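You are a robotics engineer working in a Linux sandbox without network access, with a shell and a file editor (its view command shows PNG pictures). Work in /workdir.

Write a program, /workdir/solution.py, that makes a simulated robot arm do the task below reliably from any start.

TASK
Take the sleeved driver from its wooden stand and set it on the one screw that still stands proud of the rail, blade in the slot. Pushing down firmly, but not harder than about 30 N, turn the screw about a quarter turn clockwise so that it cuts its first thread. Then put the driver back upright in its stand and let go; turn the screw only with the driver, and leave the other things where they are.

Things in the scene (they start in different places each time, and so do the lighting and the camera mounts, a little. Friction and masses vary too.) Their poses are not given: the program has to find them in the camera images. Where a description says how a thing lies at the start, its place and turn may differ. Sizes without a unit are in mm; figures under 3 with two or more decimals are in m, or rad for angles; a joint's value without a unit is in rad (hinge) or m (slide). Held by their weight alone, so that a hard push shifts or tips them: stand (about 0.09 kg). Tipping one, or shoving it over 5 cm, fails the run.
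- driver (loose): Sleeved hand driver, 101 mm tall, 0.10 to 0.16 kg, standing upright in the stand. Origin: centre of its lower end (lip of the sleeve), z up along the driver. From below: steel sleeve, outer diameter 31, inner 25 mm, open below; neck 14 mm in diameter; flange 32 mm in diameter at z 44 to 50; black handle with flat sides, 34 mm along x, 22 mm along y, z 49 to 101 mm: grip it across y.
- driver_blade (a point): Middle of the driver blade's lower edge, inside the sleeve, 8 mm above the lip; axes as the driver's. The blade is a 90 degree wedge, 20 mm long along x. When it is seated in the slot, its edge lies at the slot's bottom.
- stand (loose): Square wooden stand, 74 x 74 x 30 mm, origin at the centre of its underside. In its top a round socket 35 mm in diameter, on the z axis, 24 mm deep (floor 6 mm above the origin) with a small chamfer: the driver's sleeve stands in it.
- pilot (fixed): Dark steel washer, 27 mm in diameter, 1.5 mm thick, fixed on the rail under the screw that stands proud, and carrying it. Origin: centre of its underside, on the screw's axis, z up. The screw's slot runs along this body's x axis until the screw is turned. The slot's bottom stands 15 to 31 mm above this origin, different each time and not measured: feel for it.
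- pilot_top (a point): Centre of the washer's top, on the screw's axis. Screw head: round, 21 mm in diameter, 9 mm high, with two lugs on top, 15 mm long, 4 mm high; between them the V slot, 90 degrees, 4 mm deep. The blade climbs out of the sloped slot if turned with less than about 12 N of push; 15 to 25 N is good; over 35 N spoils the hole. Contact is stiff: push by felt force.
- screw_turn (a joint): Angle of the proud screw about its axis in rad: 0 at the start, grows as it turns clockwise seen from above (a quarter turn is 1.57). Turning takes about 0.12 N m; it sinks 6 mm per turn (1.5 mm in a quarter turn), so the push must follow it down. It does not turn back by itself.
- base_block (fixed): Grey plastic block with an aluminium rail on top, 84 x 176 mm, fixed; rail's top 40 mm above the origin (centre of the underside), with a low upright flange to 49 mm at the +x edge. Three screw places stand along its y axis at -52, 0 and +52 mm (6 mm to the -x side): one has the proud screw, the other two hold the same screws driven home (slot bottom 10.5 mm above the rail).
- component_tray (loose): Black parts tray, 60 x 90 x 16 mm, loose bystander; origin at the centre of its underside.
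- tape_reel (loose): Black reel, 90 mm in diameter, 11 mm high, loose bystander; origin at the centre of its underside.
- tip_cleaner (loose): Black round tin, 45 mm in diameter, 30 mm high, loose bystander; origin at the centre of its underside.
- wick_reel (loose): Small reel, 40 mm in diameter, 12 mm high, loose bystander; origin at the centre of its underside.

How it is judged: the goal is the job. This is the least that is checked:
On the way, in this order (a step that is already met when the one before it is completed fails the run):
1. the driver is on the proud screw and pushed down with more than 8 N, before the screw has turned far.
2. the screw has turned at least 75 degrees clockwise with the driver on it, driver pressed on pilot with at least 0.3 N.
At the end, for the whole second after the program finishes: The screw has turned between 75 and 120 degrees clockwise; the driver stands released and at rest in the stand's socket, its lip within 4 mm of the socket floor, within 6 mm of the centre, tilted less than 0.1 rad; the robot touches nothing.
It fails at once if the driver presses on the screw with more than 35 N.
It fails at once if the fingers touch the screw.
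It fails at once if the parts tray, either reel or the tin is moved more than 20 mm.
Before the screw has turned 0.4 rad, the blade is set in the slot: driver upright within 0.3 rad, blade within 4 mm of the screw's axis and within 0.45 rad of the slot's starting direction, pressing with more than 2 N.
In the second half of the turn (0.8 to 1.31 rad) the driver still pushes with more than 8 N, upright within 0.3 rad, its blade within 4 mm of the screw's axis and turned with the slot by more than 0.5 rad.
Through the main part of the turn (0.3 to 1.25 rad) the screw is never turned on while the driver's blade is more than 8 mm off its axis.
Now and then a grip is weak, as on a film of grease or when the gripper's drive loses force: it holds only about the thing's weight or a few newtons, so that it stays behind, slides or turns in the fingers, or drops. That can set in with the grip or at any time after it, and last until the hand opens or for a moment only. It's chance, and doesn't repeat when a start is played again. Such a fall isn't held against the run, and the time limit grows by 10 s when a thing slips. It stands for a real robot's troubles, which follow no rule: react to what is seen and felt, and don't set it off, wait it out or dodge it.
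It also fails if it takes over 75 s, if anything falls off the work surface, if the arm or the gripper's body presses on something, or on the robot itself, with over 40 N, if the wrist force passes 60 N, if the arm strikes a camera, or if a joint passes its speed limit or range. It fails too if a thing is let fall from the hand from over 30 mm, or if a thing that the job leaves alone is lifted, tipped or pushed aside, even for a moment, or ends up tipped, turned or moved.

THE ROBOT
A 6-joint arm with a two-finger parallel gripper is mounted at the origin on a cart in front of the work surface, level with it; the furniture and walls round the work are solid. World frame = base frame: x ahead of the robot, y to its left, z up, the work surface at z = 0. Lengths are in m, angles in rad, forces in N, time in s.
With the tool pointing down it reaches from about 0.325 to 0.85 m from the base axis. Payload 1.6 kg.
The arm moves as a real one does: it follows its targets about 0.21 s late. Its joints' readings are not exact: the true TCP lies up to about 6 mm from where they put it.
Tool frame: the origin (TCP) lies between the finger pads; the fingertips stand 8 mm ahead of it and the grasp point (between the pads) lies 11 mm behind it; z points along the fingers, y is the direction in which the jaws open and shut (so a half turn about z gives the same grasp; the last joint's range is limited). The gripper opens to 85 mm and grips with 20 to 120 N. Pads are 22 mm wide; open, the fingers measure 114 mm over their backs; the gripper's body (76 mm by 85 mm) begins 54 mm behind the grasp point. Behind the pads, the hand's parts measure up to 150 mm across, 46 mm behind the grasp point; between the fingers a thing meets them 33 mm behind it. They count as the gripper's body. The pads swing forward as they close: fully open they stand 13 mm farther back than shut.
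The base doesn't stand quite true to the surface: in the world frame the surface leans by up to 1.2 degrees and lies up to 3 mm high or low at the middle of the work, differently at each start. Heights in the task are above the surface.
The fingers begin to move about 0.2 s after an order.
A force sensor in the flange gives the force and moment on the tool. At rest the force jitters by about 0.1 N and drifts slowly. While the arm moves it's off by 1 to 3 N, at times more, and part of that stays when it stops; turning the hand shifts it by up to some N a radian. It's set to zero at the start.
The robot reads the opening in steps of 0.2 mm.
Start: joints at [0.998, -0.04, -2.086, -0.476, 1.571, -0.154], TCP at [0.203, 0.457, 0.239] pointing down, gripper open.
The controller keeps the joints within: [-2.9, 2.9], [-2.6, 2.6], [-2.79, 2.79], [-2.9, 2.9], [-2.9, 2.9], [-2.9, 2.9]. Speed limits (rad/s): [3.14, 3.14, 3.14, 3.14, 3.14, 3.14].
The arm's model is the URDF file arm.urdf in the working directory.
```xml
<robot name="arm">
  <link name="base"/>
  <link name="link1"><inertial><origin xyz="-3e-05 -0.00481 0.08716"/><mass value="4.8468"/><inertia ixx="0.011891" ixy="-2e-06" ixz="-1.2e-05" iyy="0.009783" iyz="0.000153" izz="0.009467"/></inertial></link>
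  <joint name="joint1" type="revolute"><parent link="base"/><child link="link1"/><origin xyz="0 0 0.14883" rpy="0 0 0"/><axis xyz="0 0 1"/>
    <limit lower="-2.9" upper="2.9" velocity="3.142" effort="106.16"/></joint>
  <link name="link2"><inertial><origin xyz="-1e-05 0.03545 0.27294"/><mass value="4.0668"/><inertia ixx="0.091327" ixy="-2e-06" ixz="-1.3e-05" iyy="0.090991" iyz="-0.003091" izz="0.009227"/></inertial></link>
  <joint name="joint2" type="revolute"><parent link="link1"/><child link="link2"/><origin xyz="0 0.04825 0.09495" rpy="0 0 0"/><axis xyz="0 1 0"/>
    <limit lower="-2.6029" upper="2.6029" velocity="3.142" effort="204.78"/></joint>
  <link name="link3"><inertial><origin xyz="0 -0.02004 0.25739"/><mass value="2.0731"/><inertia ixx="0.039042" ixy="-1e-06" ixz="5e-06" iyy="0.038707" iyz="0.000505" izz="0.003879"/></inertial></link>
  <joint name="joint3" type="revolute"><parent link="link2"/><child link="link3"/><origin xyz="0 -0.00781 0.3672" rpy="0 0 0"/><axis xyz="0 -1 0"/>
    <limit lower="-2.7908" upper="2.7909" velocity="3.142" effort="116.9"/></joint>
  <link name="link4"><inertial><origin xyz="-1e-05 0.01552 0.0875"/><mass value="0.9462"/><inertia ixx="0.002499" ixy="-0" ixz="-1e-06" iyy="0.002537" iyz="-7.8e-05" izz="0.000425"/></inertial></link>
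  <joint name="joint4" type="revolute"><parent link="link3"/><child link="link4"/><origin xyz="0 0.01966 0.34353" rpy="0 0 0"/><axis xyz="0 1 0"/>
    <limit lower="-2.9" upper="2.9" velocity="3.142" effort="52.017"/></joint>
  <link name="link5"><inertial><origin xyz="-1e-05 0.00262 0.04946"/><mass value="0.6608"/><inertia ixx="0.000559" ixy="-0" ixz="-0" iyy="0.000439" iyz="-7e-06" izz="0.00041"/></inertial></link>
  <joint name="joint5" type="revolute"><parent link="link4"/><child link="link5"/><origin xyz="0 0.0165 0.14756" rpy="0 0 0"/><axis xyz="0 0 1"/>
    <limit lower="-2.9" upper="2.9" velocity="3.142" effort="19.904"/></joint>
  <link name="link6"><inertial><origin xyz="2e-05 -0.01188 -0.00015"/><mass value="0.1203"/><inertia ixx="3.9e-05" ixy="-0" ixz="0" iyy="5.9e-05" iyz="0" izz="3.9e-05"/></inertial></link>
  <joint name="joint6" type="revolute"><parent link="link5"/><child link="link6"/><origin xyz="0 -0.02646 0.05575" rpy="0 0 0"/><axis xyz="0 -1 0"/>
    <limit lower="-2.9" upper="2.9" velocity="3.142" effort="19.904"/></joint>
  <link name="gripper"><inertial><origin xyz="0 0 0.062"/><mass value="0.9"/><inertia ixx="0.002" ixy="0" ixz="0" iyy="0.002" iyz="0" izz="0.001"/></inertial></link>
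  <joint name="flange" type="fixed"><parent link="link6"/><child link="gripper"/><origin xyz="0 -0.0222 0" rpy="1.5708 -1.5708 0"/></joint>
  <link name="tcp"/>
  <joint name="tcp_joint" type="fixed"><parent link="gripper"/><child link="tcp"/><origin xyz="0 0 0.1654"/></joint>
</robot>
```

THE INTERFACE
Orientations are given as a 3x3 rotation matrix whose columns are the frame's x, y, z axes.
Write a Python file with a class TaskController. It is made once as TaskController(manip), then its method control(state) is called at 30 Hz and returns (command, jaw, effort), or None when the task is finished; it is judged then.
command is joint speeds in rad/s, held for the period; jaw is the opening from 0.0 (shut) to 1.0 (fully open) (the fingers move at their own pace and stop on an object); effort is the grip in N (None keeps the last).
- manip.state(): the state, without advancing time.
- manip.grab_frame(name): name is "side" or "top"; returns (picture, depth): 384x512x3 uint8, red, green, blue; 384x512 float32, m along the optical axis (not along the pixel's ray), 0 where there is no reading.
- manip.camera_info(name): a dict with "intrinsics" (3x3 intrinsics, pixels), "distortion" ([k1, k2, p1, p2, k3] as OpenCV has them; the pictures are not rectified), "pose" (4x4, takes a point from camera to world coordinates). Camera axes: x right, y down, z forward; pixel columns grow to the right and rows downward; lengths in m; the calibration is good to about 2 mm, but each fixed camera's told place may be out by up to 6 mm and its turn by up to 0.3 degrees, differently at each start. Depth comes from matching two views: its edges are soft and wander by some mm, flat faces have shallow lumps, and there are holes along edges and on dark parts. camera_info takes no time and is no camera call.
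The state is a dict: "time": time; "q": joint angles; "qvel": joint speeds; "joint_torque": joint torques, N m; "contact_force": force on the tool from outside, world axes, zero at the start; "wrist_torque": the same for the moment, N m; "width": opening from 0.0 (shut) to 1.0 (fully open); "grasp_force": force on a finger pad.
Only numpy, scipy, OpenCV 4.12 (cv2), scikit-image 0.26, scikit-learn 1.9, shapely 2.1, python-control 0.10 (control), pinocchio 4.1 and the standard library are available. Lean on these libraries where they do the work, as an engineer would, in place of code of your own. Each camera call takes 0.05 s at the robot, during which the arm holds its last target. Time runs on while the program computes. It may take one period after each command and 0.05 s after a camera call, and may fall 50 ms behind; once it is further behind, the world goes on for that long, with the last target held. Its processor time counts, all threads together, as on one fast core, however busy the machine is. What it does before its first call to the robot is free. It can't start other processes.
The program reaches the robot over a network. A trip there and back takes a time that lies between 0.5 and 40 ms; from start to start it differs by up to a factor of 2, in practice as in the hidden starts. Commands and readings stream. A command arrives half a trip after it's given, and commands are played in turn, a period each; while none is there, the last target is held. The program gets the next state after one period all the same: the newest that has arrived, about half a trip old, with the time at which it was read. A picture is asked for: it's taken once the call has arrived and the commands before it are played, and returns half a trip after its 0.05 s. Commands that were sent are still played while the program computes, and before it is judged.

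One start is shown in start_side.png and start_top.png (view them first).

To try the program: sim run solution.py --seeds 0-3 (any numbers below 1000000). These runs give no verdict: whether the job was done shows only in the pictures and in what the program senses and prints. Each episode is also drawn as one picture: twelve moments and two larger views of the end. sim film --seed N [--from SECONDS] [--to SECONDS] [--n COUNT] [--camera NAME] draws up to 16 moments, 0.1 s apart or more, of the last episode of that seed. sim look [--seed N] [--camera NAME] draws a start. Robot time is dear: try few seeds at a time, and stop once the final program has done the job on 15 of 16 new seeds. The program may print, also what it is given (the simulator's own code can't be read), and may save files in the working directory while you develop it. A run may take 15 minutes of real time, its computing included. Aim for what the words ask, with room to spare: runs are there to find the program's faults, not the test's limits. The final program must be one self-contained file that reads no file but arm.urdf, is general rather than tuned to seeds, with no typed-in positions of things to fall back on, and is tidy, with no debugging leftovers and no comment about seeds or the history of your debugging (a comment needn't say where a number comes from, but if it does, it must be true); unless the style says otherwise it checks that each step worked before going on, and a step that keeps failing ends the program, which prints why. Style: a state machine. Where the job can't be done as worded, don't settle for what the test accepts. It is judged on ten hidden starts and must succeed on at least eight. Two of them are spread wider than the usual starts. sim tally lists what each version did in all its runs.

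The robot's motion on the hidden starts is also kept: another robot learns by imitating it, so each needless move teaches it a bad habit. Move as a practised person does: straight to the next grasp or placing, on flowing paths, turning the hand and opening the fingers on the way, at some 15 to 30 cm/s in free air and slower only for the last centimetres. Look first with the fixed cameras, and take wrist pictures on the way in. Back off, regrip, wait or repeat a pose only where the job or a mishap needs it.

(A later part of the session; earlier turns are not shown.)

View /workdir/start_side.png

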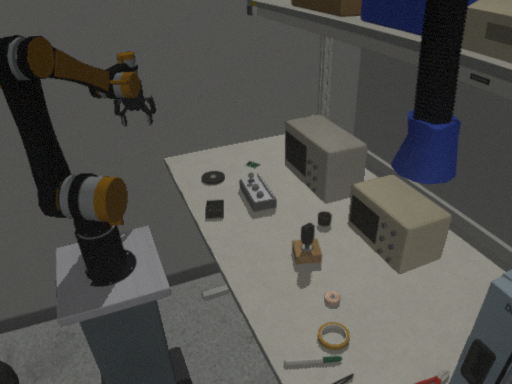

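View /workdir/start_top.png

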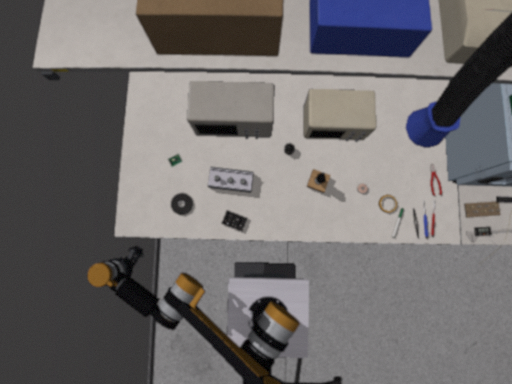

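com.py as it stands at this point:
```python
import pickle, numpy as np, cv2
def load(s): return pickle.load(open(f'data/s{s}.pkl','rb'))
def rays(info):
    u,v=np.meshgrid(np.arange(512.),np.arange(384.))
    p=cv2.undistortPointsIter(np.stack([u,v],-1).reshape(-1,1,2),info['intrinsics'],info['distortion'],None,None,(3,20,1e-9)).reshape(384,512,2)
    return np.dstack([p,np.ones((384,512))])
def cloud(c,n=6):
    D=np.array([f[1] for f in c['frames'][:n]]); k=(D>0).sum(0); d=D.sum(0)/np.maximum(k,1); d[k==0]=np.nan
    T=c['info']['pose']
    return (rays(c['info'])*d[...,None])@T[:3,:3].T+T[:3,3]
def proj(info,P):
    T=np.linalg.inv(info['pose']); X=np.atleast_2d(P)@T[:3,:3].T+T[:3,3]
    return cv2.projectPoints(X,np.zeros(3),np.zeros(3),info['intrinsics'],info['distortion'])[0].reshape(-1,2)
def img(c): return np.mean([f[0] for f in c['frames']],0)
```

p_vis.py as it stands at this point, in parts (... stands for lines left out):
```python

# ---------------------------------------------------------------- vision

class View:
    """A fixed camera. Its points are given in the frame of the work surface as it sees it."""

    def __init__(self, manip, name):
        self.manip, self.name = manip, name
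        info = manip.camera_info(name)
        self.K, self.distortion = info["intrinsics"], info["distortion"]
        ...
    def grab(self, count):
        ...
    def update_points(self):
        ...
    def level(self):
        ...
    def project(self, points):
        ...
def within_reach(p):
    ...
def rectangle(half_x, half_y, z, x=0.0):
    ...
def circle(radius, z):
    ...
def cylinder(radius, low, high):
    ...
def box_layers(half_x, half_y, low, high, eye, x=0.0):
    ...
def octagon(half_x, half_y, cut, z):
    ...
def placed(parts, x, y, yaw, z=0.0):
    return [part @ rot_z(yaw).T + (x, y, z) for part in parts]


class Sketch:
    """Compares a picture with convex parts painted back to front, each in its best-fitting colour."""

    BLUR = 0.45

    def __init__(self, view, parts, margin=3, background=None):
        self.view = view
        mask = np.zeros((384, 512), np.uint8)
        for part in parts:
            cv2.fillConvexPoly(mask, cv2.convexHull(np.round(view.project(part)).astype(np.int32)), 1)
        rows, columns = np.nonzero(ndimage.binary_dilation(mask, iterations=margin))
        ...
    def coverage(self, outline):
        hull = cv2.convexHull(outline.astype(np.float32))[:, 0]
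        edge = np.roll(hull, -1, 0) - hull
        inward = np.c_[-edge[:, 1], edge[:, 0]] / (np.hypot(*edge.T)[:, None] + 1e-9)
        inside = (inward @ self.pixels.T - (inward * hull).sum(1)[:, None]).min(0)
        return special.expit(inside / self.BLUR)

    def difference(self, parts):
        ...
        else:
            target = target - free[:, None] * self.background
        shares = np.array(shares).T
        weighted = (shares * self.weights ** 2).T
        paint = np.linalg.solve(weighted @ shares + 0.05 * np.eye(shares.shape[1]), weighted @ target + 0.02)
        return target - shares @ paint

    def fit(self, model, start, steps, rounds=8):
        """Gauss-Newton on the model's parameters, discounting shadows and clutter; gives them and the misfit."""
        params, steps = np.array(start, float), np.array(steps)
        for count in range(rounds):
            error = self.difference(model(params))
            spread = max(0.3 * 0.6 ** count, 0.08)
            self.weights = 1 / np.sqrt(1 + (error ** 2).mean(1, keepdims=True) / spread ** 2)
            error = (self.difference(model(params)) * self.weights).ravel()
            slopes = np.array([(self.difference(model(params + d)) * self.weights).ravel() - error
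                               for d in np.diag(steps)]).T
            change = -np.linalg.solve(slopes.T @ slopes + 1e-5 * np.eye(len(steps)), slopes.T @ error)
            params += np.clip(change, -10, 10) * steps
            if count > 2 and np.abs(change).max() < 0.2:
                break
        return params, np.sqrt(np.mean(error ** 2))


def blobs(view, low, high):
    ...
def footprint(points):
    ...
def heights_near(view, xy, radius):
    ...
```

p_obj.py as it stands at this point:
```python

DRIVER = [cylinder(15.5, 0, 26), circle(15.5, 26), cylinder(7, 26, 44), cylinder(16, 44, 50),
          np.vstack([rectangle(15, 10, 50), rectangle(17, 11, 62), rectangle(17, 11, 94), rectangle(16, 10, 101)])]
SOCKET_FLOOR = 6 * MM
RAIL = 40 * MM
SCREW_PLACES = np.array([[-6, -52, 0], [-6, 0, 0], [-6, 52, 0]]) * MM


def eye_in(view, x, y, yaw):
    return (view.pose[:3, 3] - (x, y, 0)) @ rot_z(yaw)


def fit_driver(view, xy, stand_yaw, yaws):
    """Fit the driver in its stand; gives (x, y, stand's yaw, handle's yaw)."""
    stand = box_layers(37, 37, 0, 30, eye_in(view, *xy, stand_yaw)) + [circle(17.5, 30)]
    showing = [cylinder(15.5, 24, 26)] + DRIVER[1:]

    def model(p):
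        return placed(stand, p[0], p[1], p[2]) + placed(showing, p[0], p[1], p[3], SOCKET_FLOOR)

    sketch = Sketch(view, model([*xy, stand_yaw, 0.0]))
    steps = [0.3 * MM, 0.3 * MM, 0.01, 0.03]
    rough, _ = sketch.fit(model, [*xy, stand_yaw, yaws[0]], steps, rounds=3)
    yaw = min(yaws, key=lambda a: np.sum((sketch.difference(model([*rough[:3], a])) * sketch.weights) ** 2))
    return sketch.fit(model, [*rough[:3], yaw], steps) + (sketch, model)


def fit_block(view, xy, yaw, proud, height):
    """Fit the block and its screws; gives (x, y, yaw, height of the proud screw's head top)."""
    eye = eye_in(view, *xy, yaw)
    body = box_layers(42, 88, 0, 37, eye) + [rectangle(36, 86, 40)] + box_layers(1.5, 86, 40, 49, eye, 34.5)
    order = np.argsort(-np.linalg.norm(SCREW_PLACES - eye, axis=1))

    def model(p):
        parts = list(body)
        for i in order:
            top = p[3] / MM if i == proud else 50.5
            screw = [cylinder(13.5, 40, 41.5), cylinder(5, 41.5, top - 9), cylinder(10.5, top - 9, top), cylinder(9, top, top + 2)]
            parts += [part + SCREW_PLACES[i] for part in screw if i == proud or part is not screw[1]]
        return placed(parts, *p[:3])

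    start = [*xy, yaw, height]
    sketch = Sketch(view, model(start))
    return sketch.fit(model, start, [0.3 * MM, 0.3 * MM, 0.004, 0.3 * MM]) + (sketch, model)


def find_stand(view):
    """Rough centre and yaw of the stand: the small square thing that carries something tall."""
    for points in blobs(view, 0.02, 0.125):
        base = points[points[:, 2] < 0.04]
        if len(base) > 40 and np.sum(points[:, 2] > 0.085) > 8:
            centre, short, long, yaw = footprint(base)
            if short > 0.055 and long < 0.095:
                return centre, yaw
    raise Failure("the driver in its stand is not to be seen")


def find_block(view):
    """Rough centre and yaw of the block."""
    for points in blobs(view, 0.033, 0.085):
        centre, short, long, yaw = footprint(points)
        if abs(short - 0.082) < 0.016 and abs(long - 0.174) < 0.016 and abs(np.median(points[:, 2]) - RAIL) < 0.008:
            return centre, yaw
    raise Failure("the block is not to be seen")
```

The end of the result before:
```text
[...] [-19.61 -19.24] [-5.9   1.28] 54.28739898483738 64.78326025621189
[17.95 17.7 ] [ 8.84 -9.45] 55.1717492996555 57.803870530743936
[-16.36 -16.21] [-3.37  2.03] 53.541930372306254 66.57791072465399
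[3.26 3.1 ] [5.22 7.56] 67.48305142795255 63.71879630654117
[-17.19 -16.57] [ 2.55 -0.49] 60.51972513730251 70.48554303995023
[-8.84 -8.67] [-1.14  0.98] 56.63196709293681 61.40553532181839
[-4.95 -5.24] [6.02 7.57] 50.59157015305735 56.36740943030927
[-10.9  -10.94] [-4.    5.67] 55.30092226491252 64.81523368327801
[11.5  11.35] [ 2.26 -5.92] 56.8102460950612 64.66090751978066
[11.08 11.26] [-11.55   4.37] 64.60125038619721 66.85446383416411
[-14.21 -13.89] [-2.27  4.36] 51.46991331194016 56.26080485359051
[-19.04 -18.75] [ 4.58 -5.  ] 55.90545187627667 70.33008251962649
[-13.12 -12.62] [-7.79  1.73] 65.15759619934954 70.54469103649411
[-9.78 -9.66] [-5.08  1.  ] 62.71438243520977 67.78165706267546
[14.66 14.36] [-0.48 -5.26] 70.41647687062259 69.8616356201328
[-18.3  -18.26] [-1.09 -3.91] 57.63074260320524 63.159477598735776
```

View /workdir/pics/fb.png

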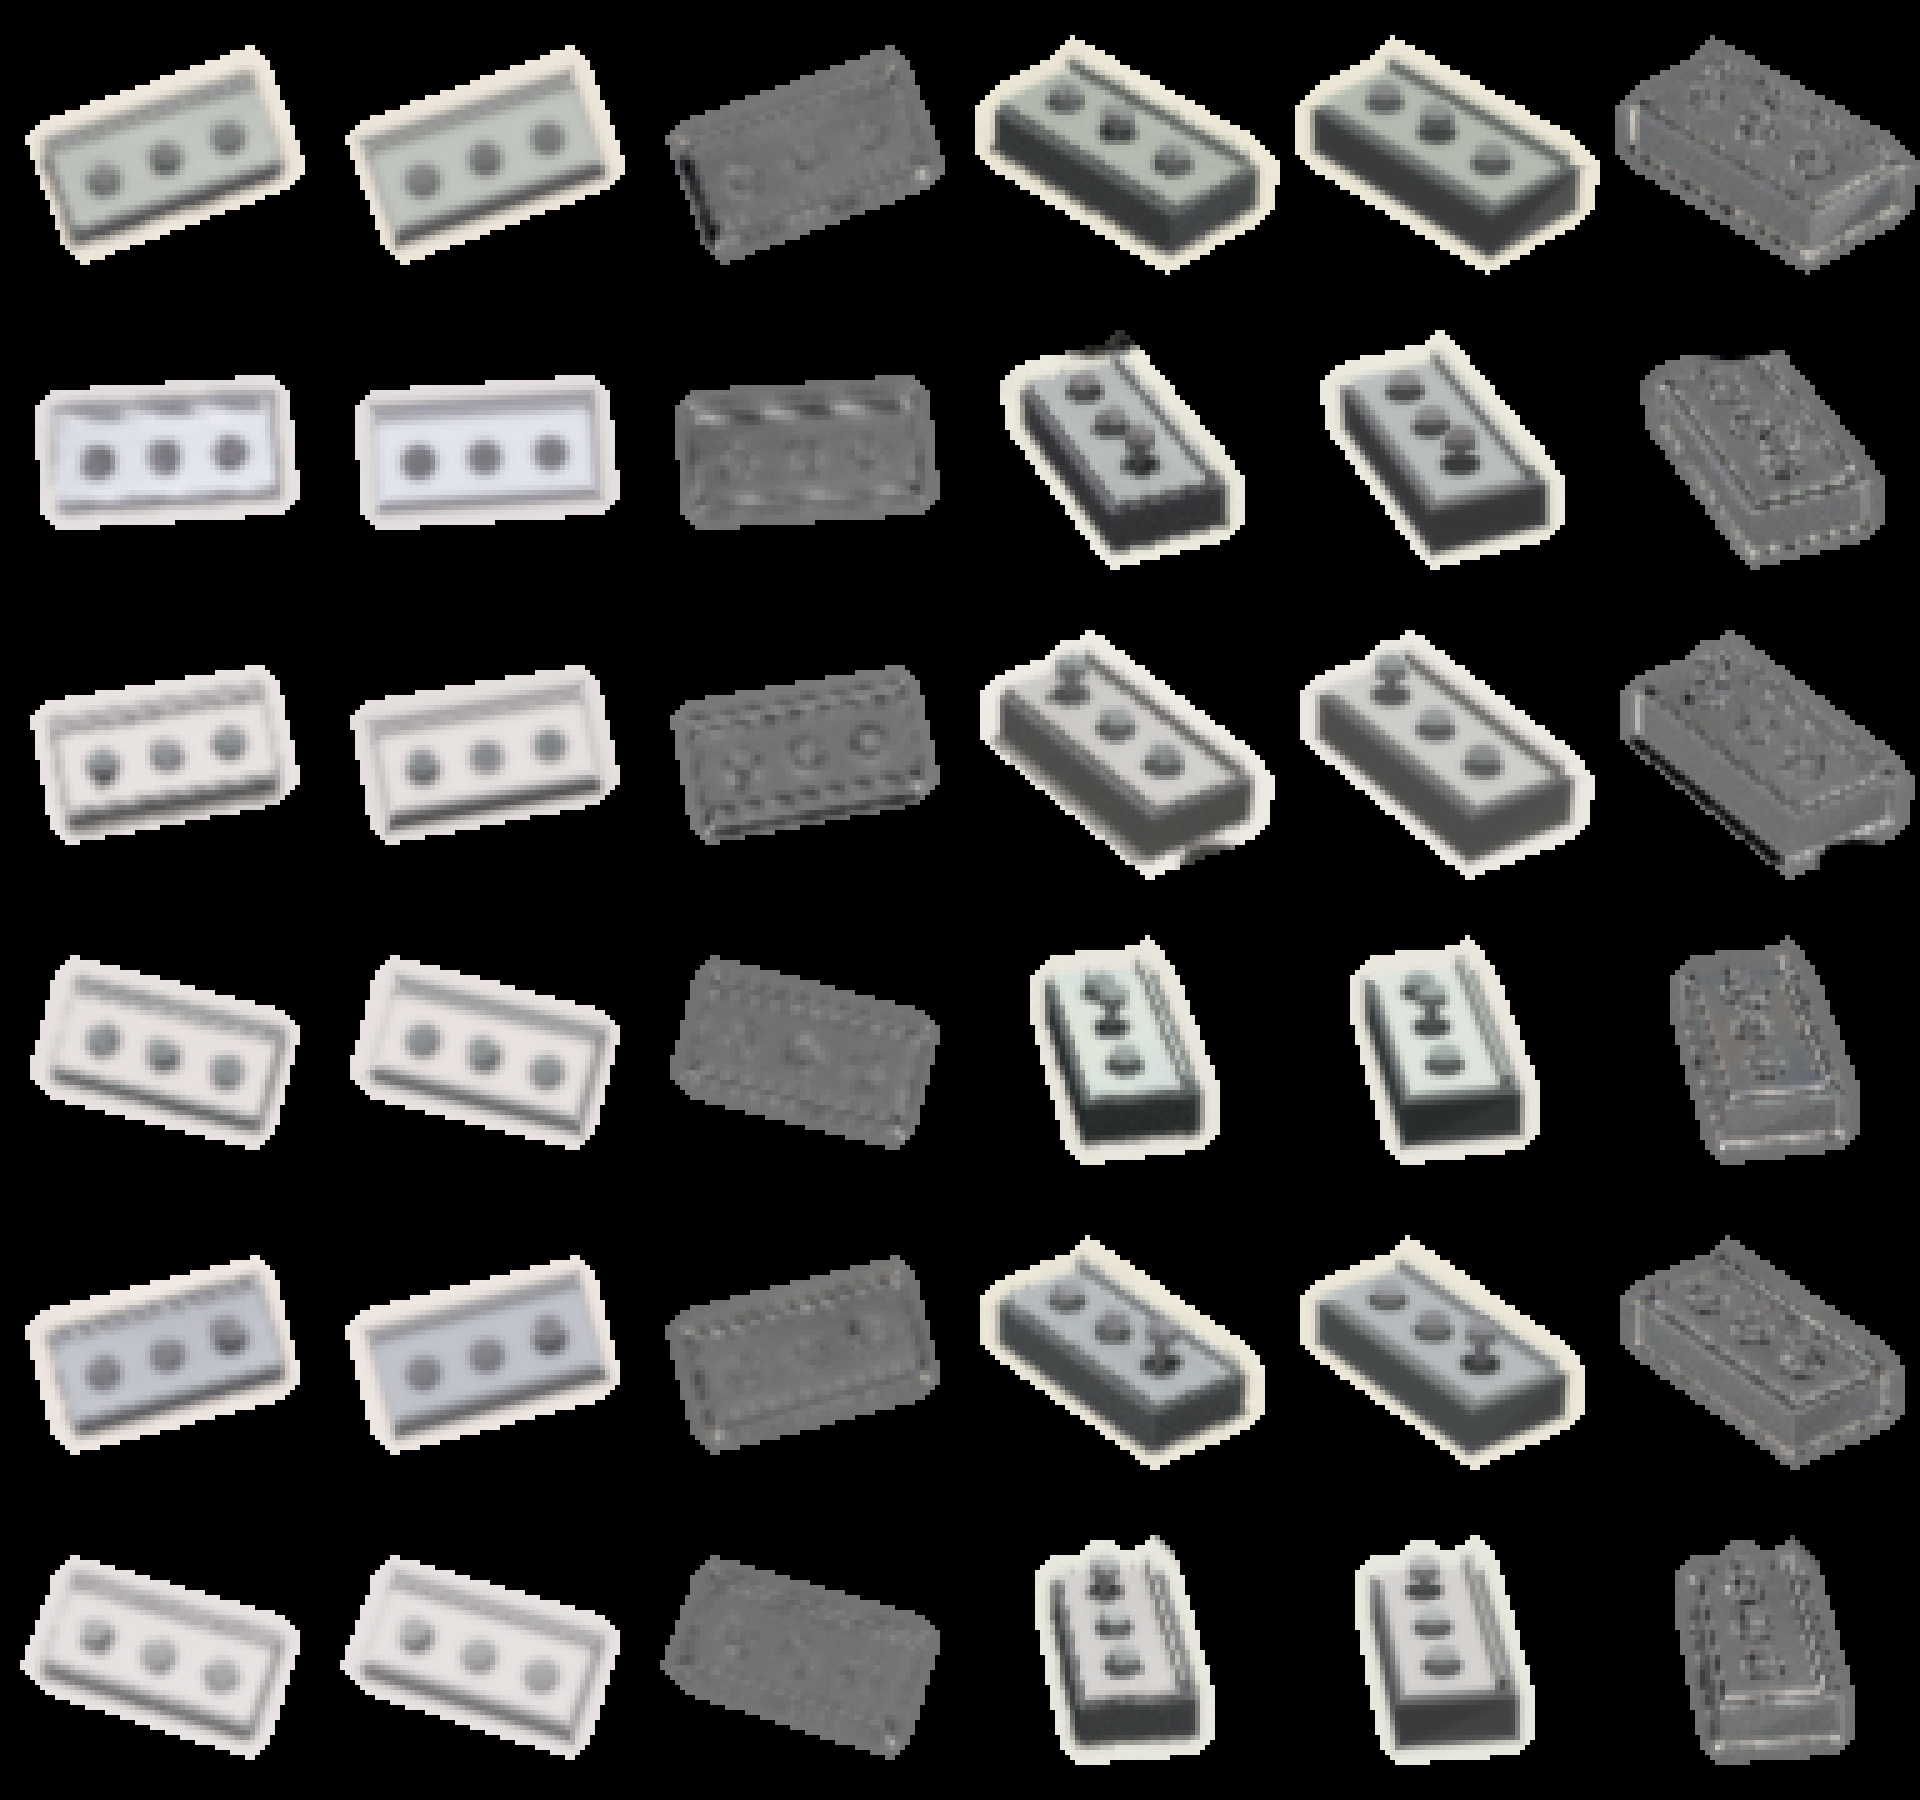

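```bash
cd /workdir; python3 - <<'E'
s=open('p_vis.py').read()
s=s.replace("    BLUR = 0.45\n\n","").replace("inside / self.BLUR","inside / BLUR[self.view.name]").replace("class View:",'BLUR = {"side": 0.42, "top": 0.58}  # softness of edges, pixels\n\n\nclass View:')
s=s.replace("    def fit(self,","""    def cost(self, parts):
        return np.log1p((self.difference(parts) ** 2).mean(1) / 0.12 ** 2).sum()

    def fit(self,""")
open('p_vis.py','w').write(s)
E
cat > p_obj.py <<'E'

# The things as the cameras see them, in layers from the bottom up.
SLEEVE_TOP = 28
DRIVER_UPPER = [circle(15.5, SLEEVE_TOP), cylinder(7, SLEEVE_TOP, 44), cylinder(15, 44, 50),
                np.vstack([octagon(15, 11, 2, 50), octagon(17, 11, 2, 62), octagon(17, 11, 2, 94),
                           octagon(15, 10, 2, 100)]),
                octagon(15, 10, 2, 100)]
SOCKET_FLOOR = 6 * MM
STAND_TOP = 30 * MM
RAIL = 40 * MM
SCREW_PLACES = np.array([[-6, -52, 0], [-6, 0, 0], [-6, 52, 0]]) * MM
HOME_HEAD = 50.5 * MM
PROUD_HEADS = np.arange(55, 72, 4) * MM


def eye_in(view, x, y, yaw):
    return (view.pose[:3, 3] - (x, y, 0)) @ rot_z(yaw)


def stand_model(view, xy, yaw):
    """The stand with the driver in it, as a function of (x, y, stand's yaw, handle's yaw)."""
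    stand = box_layers(37, 37, 0, 30, eye_in(view, *xy, yaw)) + [circle(17.5, 30)]
    driver = [cylinder(15.5, 24, SLEEVE_TOP)] + DRIVER_UPPER
    return lambda p: placed(stand, *p[:3]) + placed(driver, p[0], p[1], p[3], SOCKET_FLOOR)


def block_model(view, xy, yaw, proud):
    """The block and its screws, as a function of (x, y, yaw, height of the proud head's top)."""
    eye = eye_in(view, *xy, yaw)
    body = box_layers(41.5, 87.5, 0, 34, eye) + [
        rectangle(35.5, 85, 40), np.vstack([rectangle(3, 85, z, 30.5) for z in (40, 49)]), rectangle(3, 85, 49, 30.5)]
    washer, shank = cylinder(13, 40, 41.5), cylinder(5, 41.5, 60)
    head = [cylinder(10.5, -9, 0), np.vstack([circle(10.5, 0), circle(8.5, 2)])]

    def model(p):
        parts = list(body)
        for i in np.argsort(-np.linalg.norm(SCREW_PLACES - eye, axis=1)):
            top = p[3] if i == proud else HOME_HEAD
            below = [washer, np.minimum(shank, (1, 1, top - 9 * MM))] if i == proud else [washer]
            parts += [part + SCREW_PLACES[i] for part in below + [h + (0, 0, top) for h in head]]
        return placed(parts, *p[:3])

    return model


def find_stand(view):
    """Rough centre and yaw of the stand: the small square thing that carries something tall."""
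    for points in blobs(view, 0.02, 0.125):
        base = points[points[:, 2] < 0.04]
        if len(base) > 40 and np.sum(points[:, 2] > 0.085) > 8:
            centre, short, long, yaw = footprint(base)
            if short > 0.055 and long < 0.095:
                return centre, yaw
    raise Failure("the driver in its stand is not to be seen")


def find_block(view):
    """Rough centre and yaw of the block."""
    for points in blobs(view, 0.033, 0.085):
        centre, short, long, yaw = footprint(points)
        if abs(short - 0.082) < 0.016 and abs(long - 0.174) < 0.016 and abs(np.median(points[:, 2]) - RAIL) < 0.008:
            return centre, yaw
    raise Failure("the block is not to be seen")


def locate_driver(top, side):
    """The stand's centre in the top and in the side view, its yaw, and the handle's yaw."""
    xy, yaw = find_stand(top)
    steps = [0.3 * MM, 0.3 * MM, 0.01, 0.03]
    yaws = np.arange(18) * np.pi / 18
    fits, costs = [], 0.0
    for view in (top, side):
        model = stand_model(view, xy, yaw)
        start = [*xy, yaw, 0.0]
        rough, _ = Sketch(view, model(start), margin=5).fit(model, start, steps, rounds=4)
        sketch = Sketch(view, model(rough))
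        costs = costs + np.array([sketch.cost(model([*rough[:3], a])) for a in yaws])
        fits.append((sketch, model, rough))
    best = yaws[np.argmin(costs)]
    in_top, in_side = (sketch.fit(model, [*rough[:3], best], steps)[0] for sketch, model, rough in fits)
    return in_top[:2], in_side[:2], in_side[2], (in_top[3] + in_side[3]) / 2


def locate_screw(top, side, shift):
    """The proud screw's axis in the top and in the side view, its head's height, and the block's yaw."""
    xy, yaw = find_block(top)
    steps = [0.3 * MM, 0.3 * MM, 0.004, 0.3 * MM]
    tops = np.array([np.percentile(heights_near(top, xy + (rot_z(yaw) @ p)[:2], 0.014), 85) for p in SCREW_PLACES])
    proud = int(np.argmax(tops))
    model = block_model(side, xy, yaw, proud)
    start = [*(xy + shift), yaw, tops[proud]]
    rough, _ = Sketch(side, model(start)).fit(model, start, steps, rounds=3)
    sketch = Sketch(side, model(rough))
    costs = np.array([[sketch.cost(block_model(side, xy, yaw, i)([*rough[:3], h])) for h in PROUD_HEADS]
                      for i in range(3)]) - 3 * tops[:, None] / MM
    proud, level = np.unravel_index(np.argmin(costs), costs.shape)
    in_side, _ = sketch.fit(block_model(side, xy, yaw, proud), [*rough[:3], PROUD_HEADS[level]], steps)
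    height = np.clip(in_side[3], PROUD_HEADS[0], PROUD_HEADS[-1])
    model = block_model(top, xy, yaw, proud)
    in_top, _ = Sketch(top, model([*xy, yaw, height])).fit(lambda p: model([*p, height]), [*xy, yaw], steps[:3])
    axes = [p[:2] + (rot_z(p[2]) @ SCREW_PLACES[proud])[:2] for p in (in_top, in_side)]
    return axes[0], axes[1], height, in_top[2]

E
cat > p_arm.py <<'E'

# ---------------------------------------------------------------- motion

POINT_DOWN = np.diag([1.0, -1.0, -1.0])


class Arm:
    """Steers the tool, kept square to the work surface, by poses (x, y, z, yaw) in the surface's frame."""

    def __init__(self):
        self.model = pin.buildModelFromUrdf("arm.urdf")
        self.data = self.model.createData()
        self.tcp = self.model.getFrameId("tcp")

    def begin(self, q, surface):
        self.surface = pin.SE3(surface)
        self.q = np.array(q)
        here = self.placement(q)
        self.target = np.r_[here.translation, np.arctan2(here.rotation[1, 0], here.rotation[0, 0])]
        self.lean = pin.log3(here.rotation @ (rot_z(self.target[3]) @ POINT_DOWN).T)
        self.strokes = []
        self.clock = 0.0

    def placement(self, q):
        pin.framesForwardKinematics(self.model, self.data, q)
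        return self.surface.actInv(self.data.oMf[self.tcp])

    def measure(self, q):
        here = self.placement(q)
        yaw = np.arctan2(here.rotation[1, 0], here.rotation[0, 0])
        return np.r_[here.translation, self.target[3] + 2 * wrap_half((yaw - self.target[3]) / 2)]

    def solve(self, pose, q):
        goal = pin.exp3(self.lean) @ rot_z(pose[3]) @ POINT_DOWN
        for _ in range(3):
            here = self.placement(q)
            error = np.r_[here.rotation.T @ (pose[:3] - here.translation), pin.log3(here.rotation.T @ goal)]
            jacobian = pin.computeFrameJacobian(self.model, self.data, q, self.tcp, pin.LOCAL)
            q = q + np.linalg.solve(jacobian.T @ jacobian + 1e-6 * np.eye(6), jacobian.T @ error)
        return q

    def stroke(self, change, duration, delay=0.0):
        """Add a minimum-jerk move; moves that overlap in time blend into one flowing path."""
        self.strokes.append((np.array(change, float), self.clock + delay, duration))

    def progress(self, start, duration):
        u = min(max((self.clock - start) / duration, 0.0), 1.0)
        return u ** 3 * (10 - 15 * u + 6 * u * u)

    def goal(self):
        """Where the moves under way will end."""
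        return self.target + sum(change * (1 - self.progress(*when)) for change, *when in self.strokes)

    def step(self):
        """Advance one period and give the joint speeds."""
        goal = self.goal()
        self.clock += DT
        self.strokes = [s for s in self.strokes if s[1] + s[2] > self.clock]
        self.target = self.target + goal - self.goal()
        self.lean *= 0.9
        speeds = (self.solve(self.target, self.q) - self.q) / DT
        speeds /= max(1.0, np.abs(speeds).max() / 2.5)
        self.q = self.q + speeds * DT
        return speeds

E
cat > e1.py <<'E'
import pickle,time
class TaskController:
    def __init__(s,m):
        s.arm=Arm(); s.m=m; s.top=View(m,'top'); s.side=View(m,'side'); s.g=s.run(); s.jaw=1.; s.log=[]; s.pics=[]; s.tag=''
    def control(s,st):
        s.st=st
        try: next(s.g)
        except StopIteration:
            n='data/e_%d.pkl'%(s.side.surface[2,3]*1e6%1e5); print(n)
            pickle.dump(dict(log=s.log,pics=s.pics,pose=s.side.pose,S=s.S,meta=s.meta,info=s.m.camera_info('side')),open(n,'wb')); return None
        v=s.arm.step()
        s.log.append(dict(st,tag=s.tag,tg=s.arm.target.copy(),p=s.arm.measure(st['q']),qc=s.arm.q.copy()))
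        return v,s.jaw,80.
    def go(s,p,T,w=.5):
        s.arm.stroke(np.array(p)-s.arm.goal(),T)
        for _ in range(int((T+w)*30)): yield
    def pic(s,n):
        s.side.grab(2); s.pics.append((n,s.side.image,s.side.depth,s.arm.measure(s.st['q']),s.st['width']))
    def F(s): return s.S[:3,:3].T@s.st['contact_force']
    def run(s):
        for v in(s.top,s.side): v.grab(3); v.level()
        s.pics.append(('bg',s.side.image,s.side.depth,None,1))
        a,b,sy,hy=locate_driver(s.top,s.side); A,B,h,by=locate_screw(s.top,s.side,b-a)
        S=np.eye(4); S[:3,:3]=frame_on(s.top.surface[:3,2]+s.side.surface[:3,2]); S[:3,3]=(s.top.surface[:3,3]+s.side.surface[:3,3])/2
        s.S=S; s.meta=(a,b,sy,hy,A,B,h,by); print(s.meta)
        s.arm.begin(s.st['q'],S); yield
        d=(a+b)/2; sc=(A+B)/2; hy=wrap_half(hy); zg=.006+.076-.011
        s.tag='go'; s.jaw=.65; yield from s.go([*d,.135,hy],3.2); s.pic('above')
        s.tag='down'; yield from s.go([*d,zg,hy],1.); s.pic('around')
        s.tag='grip'; s.jaw=0.
        for _ in range(36): yield
        s.pic('grip')
        s.tag='lift'; yield from s.go([*d,.16,hy],1.); s.pic('lift')
        s.tag='carry'; yield from s.go([*(d+sc)/2,.16,by],1.2); s.pic('mid')
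        yield from s.go([*sc,.16,by],1.2); s.pic('high')
        s.tag='hover'; yield from s.go([*sc,h+.065+.012,by],.8); s.pic('hover')
        s.tag='feel'; f0=s.F()[2]
        while s.F()[2]-f0<3 and s.arm.target[2]>h+.05: s.arm.target[2]-=.006*DT; yield
        s.tag='hold'
        for _ in range(25): yield
        s.pic('touch'); s.tag='push'
        for _ in range(60): s.arm.target[2]-=np.clip((12-s.F()[2]+f0)*.00012,-.003,.002)*DT; yield
        s.tag='twist'
        for _ in range(45): s.arm.target[2]-=np.clip((12-s.F()[2]+f0)*.00012,-.003,.002)*DT; s.arm.target[3]-=.25*DT; yield
        s.tag='up'; yield from s.go([*sc,.16,by],1.,0); yield from s.go([*d,.16,by],1.8,0); yield from s.go([*d,zg+.03,by],.8); s.pic('back')
        s.tag='insert'; f0=s.F()[2]
        while s.F()[2]-f0<3 and s.arm.target[2]>zg-.004: s.arm.target[2]-=.012*DT; yield
        for _ in range(15): yield
        s.jaw=.6
        for _ in range(25): yield
        yield from s.go([*d,.16,by],1.,0)
E
cat p_head.py p_vis.py p_obj.py p_arm.py e1.py > exp.py; time sim run exp.py --seeds 0-2; ls pics
```

```text
seed 0: ran (30.74 s, 0.23 s of it while the program computed)
  peaks (forces smoothed over 0.04 s; joint_speed as a share of its limit): {'wrist_N': 17.91, 'joint_speed': 0.38}
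  printed:
    (array([ 0.44238726, -0.20721241]), array([ 0.43762304, -0.20724621]), np.float64(-0.3731448523208342), np.float64(2.827876470651482), array([0.49985069, 0.16970111]), array([0.49386366, 0.17096685]), np.float64(0.06460511619494239), np.float64(-0.34265340193258426))
    data/e_856.pkl
seed 1: ran (30.75 s, 0.27 s of it while the program computed)
  peaks (forces smoothed over 0.04 s; joint_speed as a share of its limit): {'wrist_N': 15.97, 'joint_speed': 0.38}
  printed:
    (array([ 0.55627808, -0.27927837]), array([ 0.56460915, -0.29243922]), np.float64(-0.007894725437056114), np.float64(0.2681431165557861), array([0.59070818, 0.08608913]), array([0.59947578, 0.07679142]), np.float64(0.05608164003045091), np.float64(0.31317667895042883))
    data/e_4633.pkl
seed 2: ran (32.4 s, 0.28 s of it while the program computed)
  peaks (forces smoothed over 0.04 s; joint_speed as a share of its limit): {'wrist_N': 13.61, 'joint_speed': 0.56}
  printed:
    (array([ 0.52636776, -0.32941541]), array([ 0.52434079, -0.32615445]), np.float64(0.01313396224758946), np.float64(0.7156548054327739), array([ 0.51018167, -0.02342398]), array([ 0.50698862, -0.02182406]), np.float64(0.06672221723797506), np.float64(-0.285648540381154))
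    data/e_99989.pkl
seed 0 drawn, picture: /workdir/pics/film_19_0.png
seed 1 drawn, picture: /workdir/pics/film_19_1.png
seed 2 drawn, picture: /workdir/pics/film_19_2.png
3 run
B0.png
B1.png
B2.png
B3.png
S0.png
S1.png
S2.png
S3.png
all_side.png
all_top.png
fb.png
film_19_0.png
film_19_1.png
film_19_2.png
fs.png
look_1.png
map.png

real	2m6.617s
user	0m0.076s
sys	0m0.012s
```

View /workdir/pics/film_19_0.png

```bash
cd /workdir; python3 -c "import matplotlib; print(matplotlib.__version__)"; cat > plot.py <<'E'
import pickle,numpy as np,cv2,sys
def plot(L,series,fn,t0=None,t1=None,W=1900,H=210):
    t=np.array([l['time'] for l in L]); k=(t>=(t0 or 0))&(t<=(t1 or 1e9)); T=t[k]; out=[]
    X=lambda t:(60+(t-T[0])/(T[-1]-T[0])*(W-70)).astype(int)
    for name,y in series:
        y=np.array(y,float).reshape(len(t),-1)[k]; im=np.full((H,W,3),255,np.uint8); lo,hi=np.nanmin(y),np.nanmax(y)+1e-9
        Y=lambda v:(H-10-(v-lo)/(hi-lo)*(H-25)).astype(int)
        st=10**np.floor(np.log10((hi-lo)/2)); st*= 5 if (hi-lo)/st>14 else 2 if (hi-lo)/st>7 else 1
        for g in np.arange(np.ceil(lo/st),hi/st)*st: cv2.line(im,(60,int(Y(g))),(W,int(Y(g))),(225,)*3); cv2.putText(im,'%.4g'%g,(0,int(Y(g))+4),0,.4,(0,0,0))
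        for g in np.arange(np.ceil(T[0]),T[-1]): cv2.line(im,(int(X(g)),0),(int(X(g)),H),(235,)*3); cv2.putText(im,'%d'%g,(int(X(g)),H-2),0,.35,(0,0,0))
        for i in range(1,len(L)):
            if k[i] and L[i]['tag']!=L[i-1]['tag']: cv2.line(im,(int(X(t[i])),0),(int(X(t[i])),H),(170,)*3); out or cv2.putText(im,L[i]['tag'],(int(X(t[i])),25+12*(i%3)),0,.45,(0,0,0))
        for j in range(y.shape[1]): cv2.polylines(im,[np.c_[X(T),Y(np.nan_to_num(y[:,j],nan=lo))].astype(np.int32)],False,[(0,0,220),(0,160,0),(220,0,0),(0,0,0)][j%4],1,cv2.LINE_AA)
        cv2.putText(im,name,(65,12),0,.5,(0,0,0)); out.append(im)
    cv2.imwrite(fn,np.vstack(out))
def arr(L,k): return np.array([l[k] for l in L])
E
cat > a1.py <<'E'
from plot import *
rows=[]
exec(open('p_head.py').read())
from com import proj
for i,n in enumerate(('856','4633','99989')):
    d=pickle.load(open(f'data/e_{n}.pkl','rb')); L=d['log']; F=arr(L,'contact_force'); M=arr(L,'wrist_torque'); p=arr(L,'p'); tg=arr(L,'tg')
    plot(L,[('F',F),('M',M),('Mz',M[:,2]),('z',np.c_[tg[:,2],p[:,2]]*1e3),('err',np.clip((p-tg)[:,:3]*1e3,-3,3)),('w',arr(L,'width')*85),('g',arr(L,'grasp_force'))],f'pics/l{i}.png')
    info=dict(d['info'],pose=d['pose']); r=[]
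    for nm,I,D,P,w in d['pics'][1:]:
        u,v=proj(info,P[:3]-[0,0,.01])[0].astype(int); r.append(cv2.resize(np.clip(I[v-50:v+45,u-29:u+29,::-1]*1.3,0,255).astype(np.uint8),None,fx=4,fy=4,interpolation=cv2.INTER_CUBIC))
    rows.append(np.hstack(r))
cv2.imwrite('pics/h.png',np.vstack(rows))
E
python3 a1.py
```

View /workdir/pics/h.png

View /workdir/pics/l0.png

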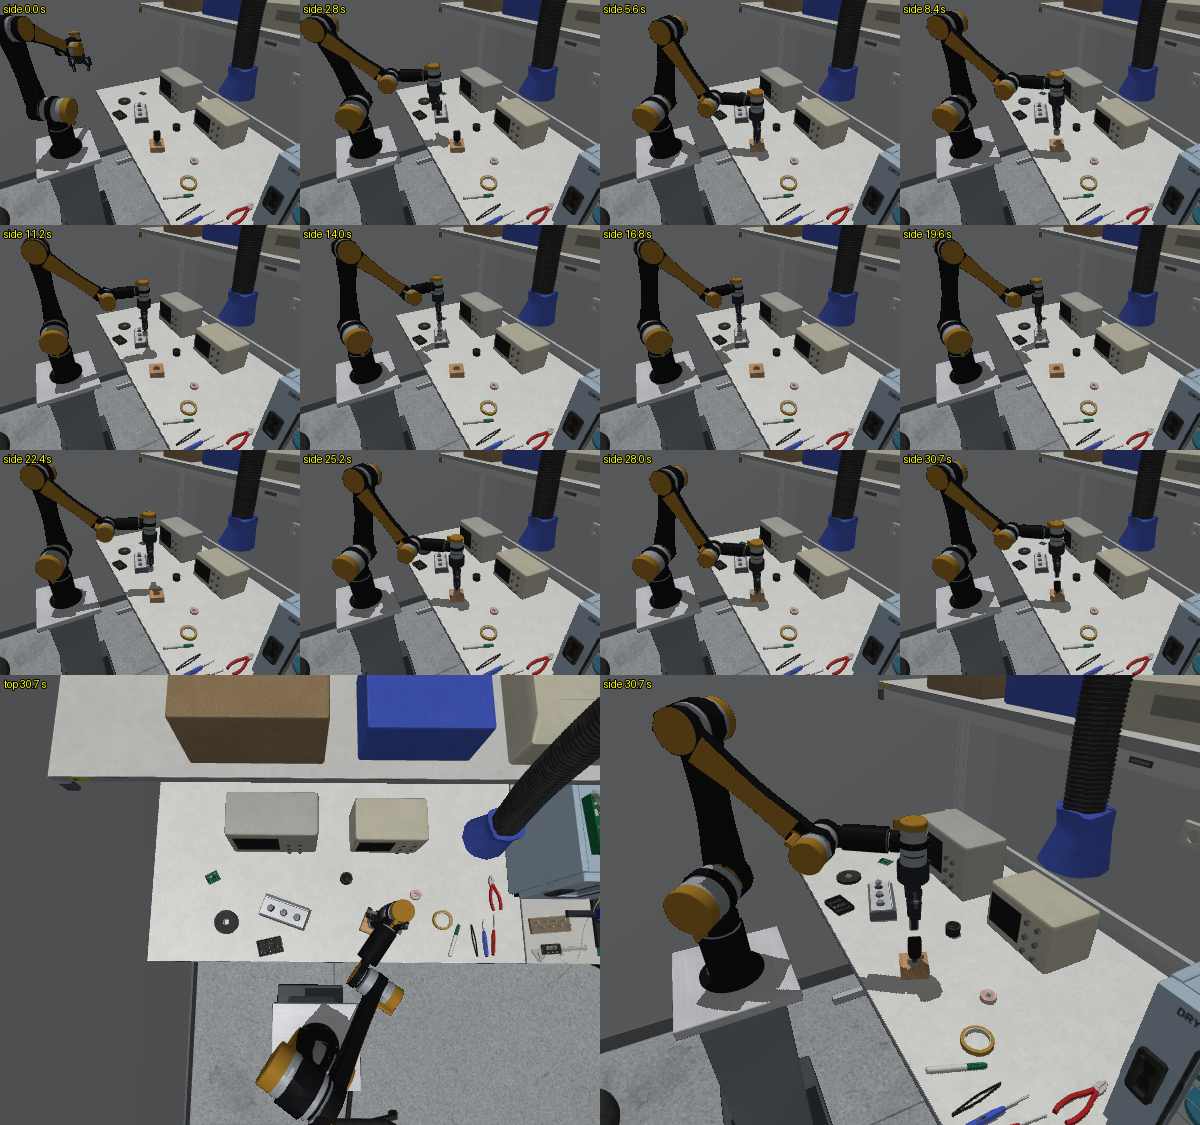

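```text
3.11.2
```

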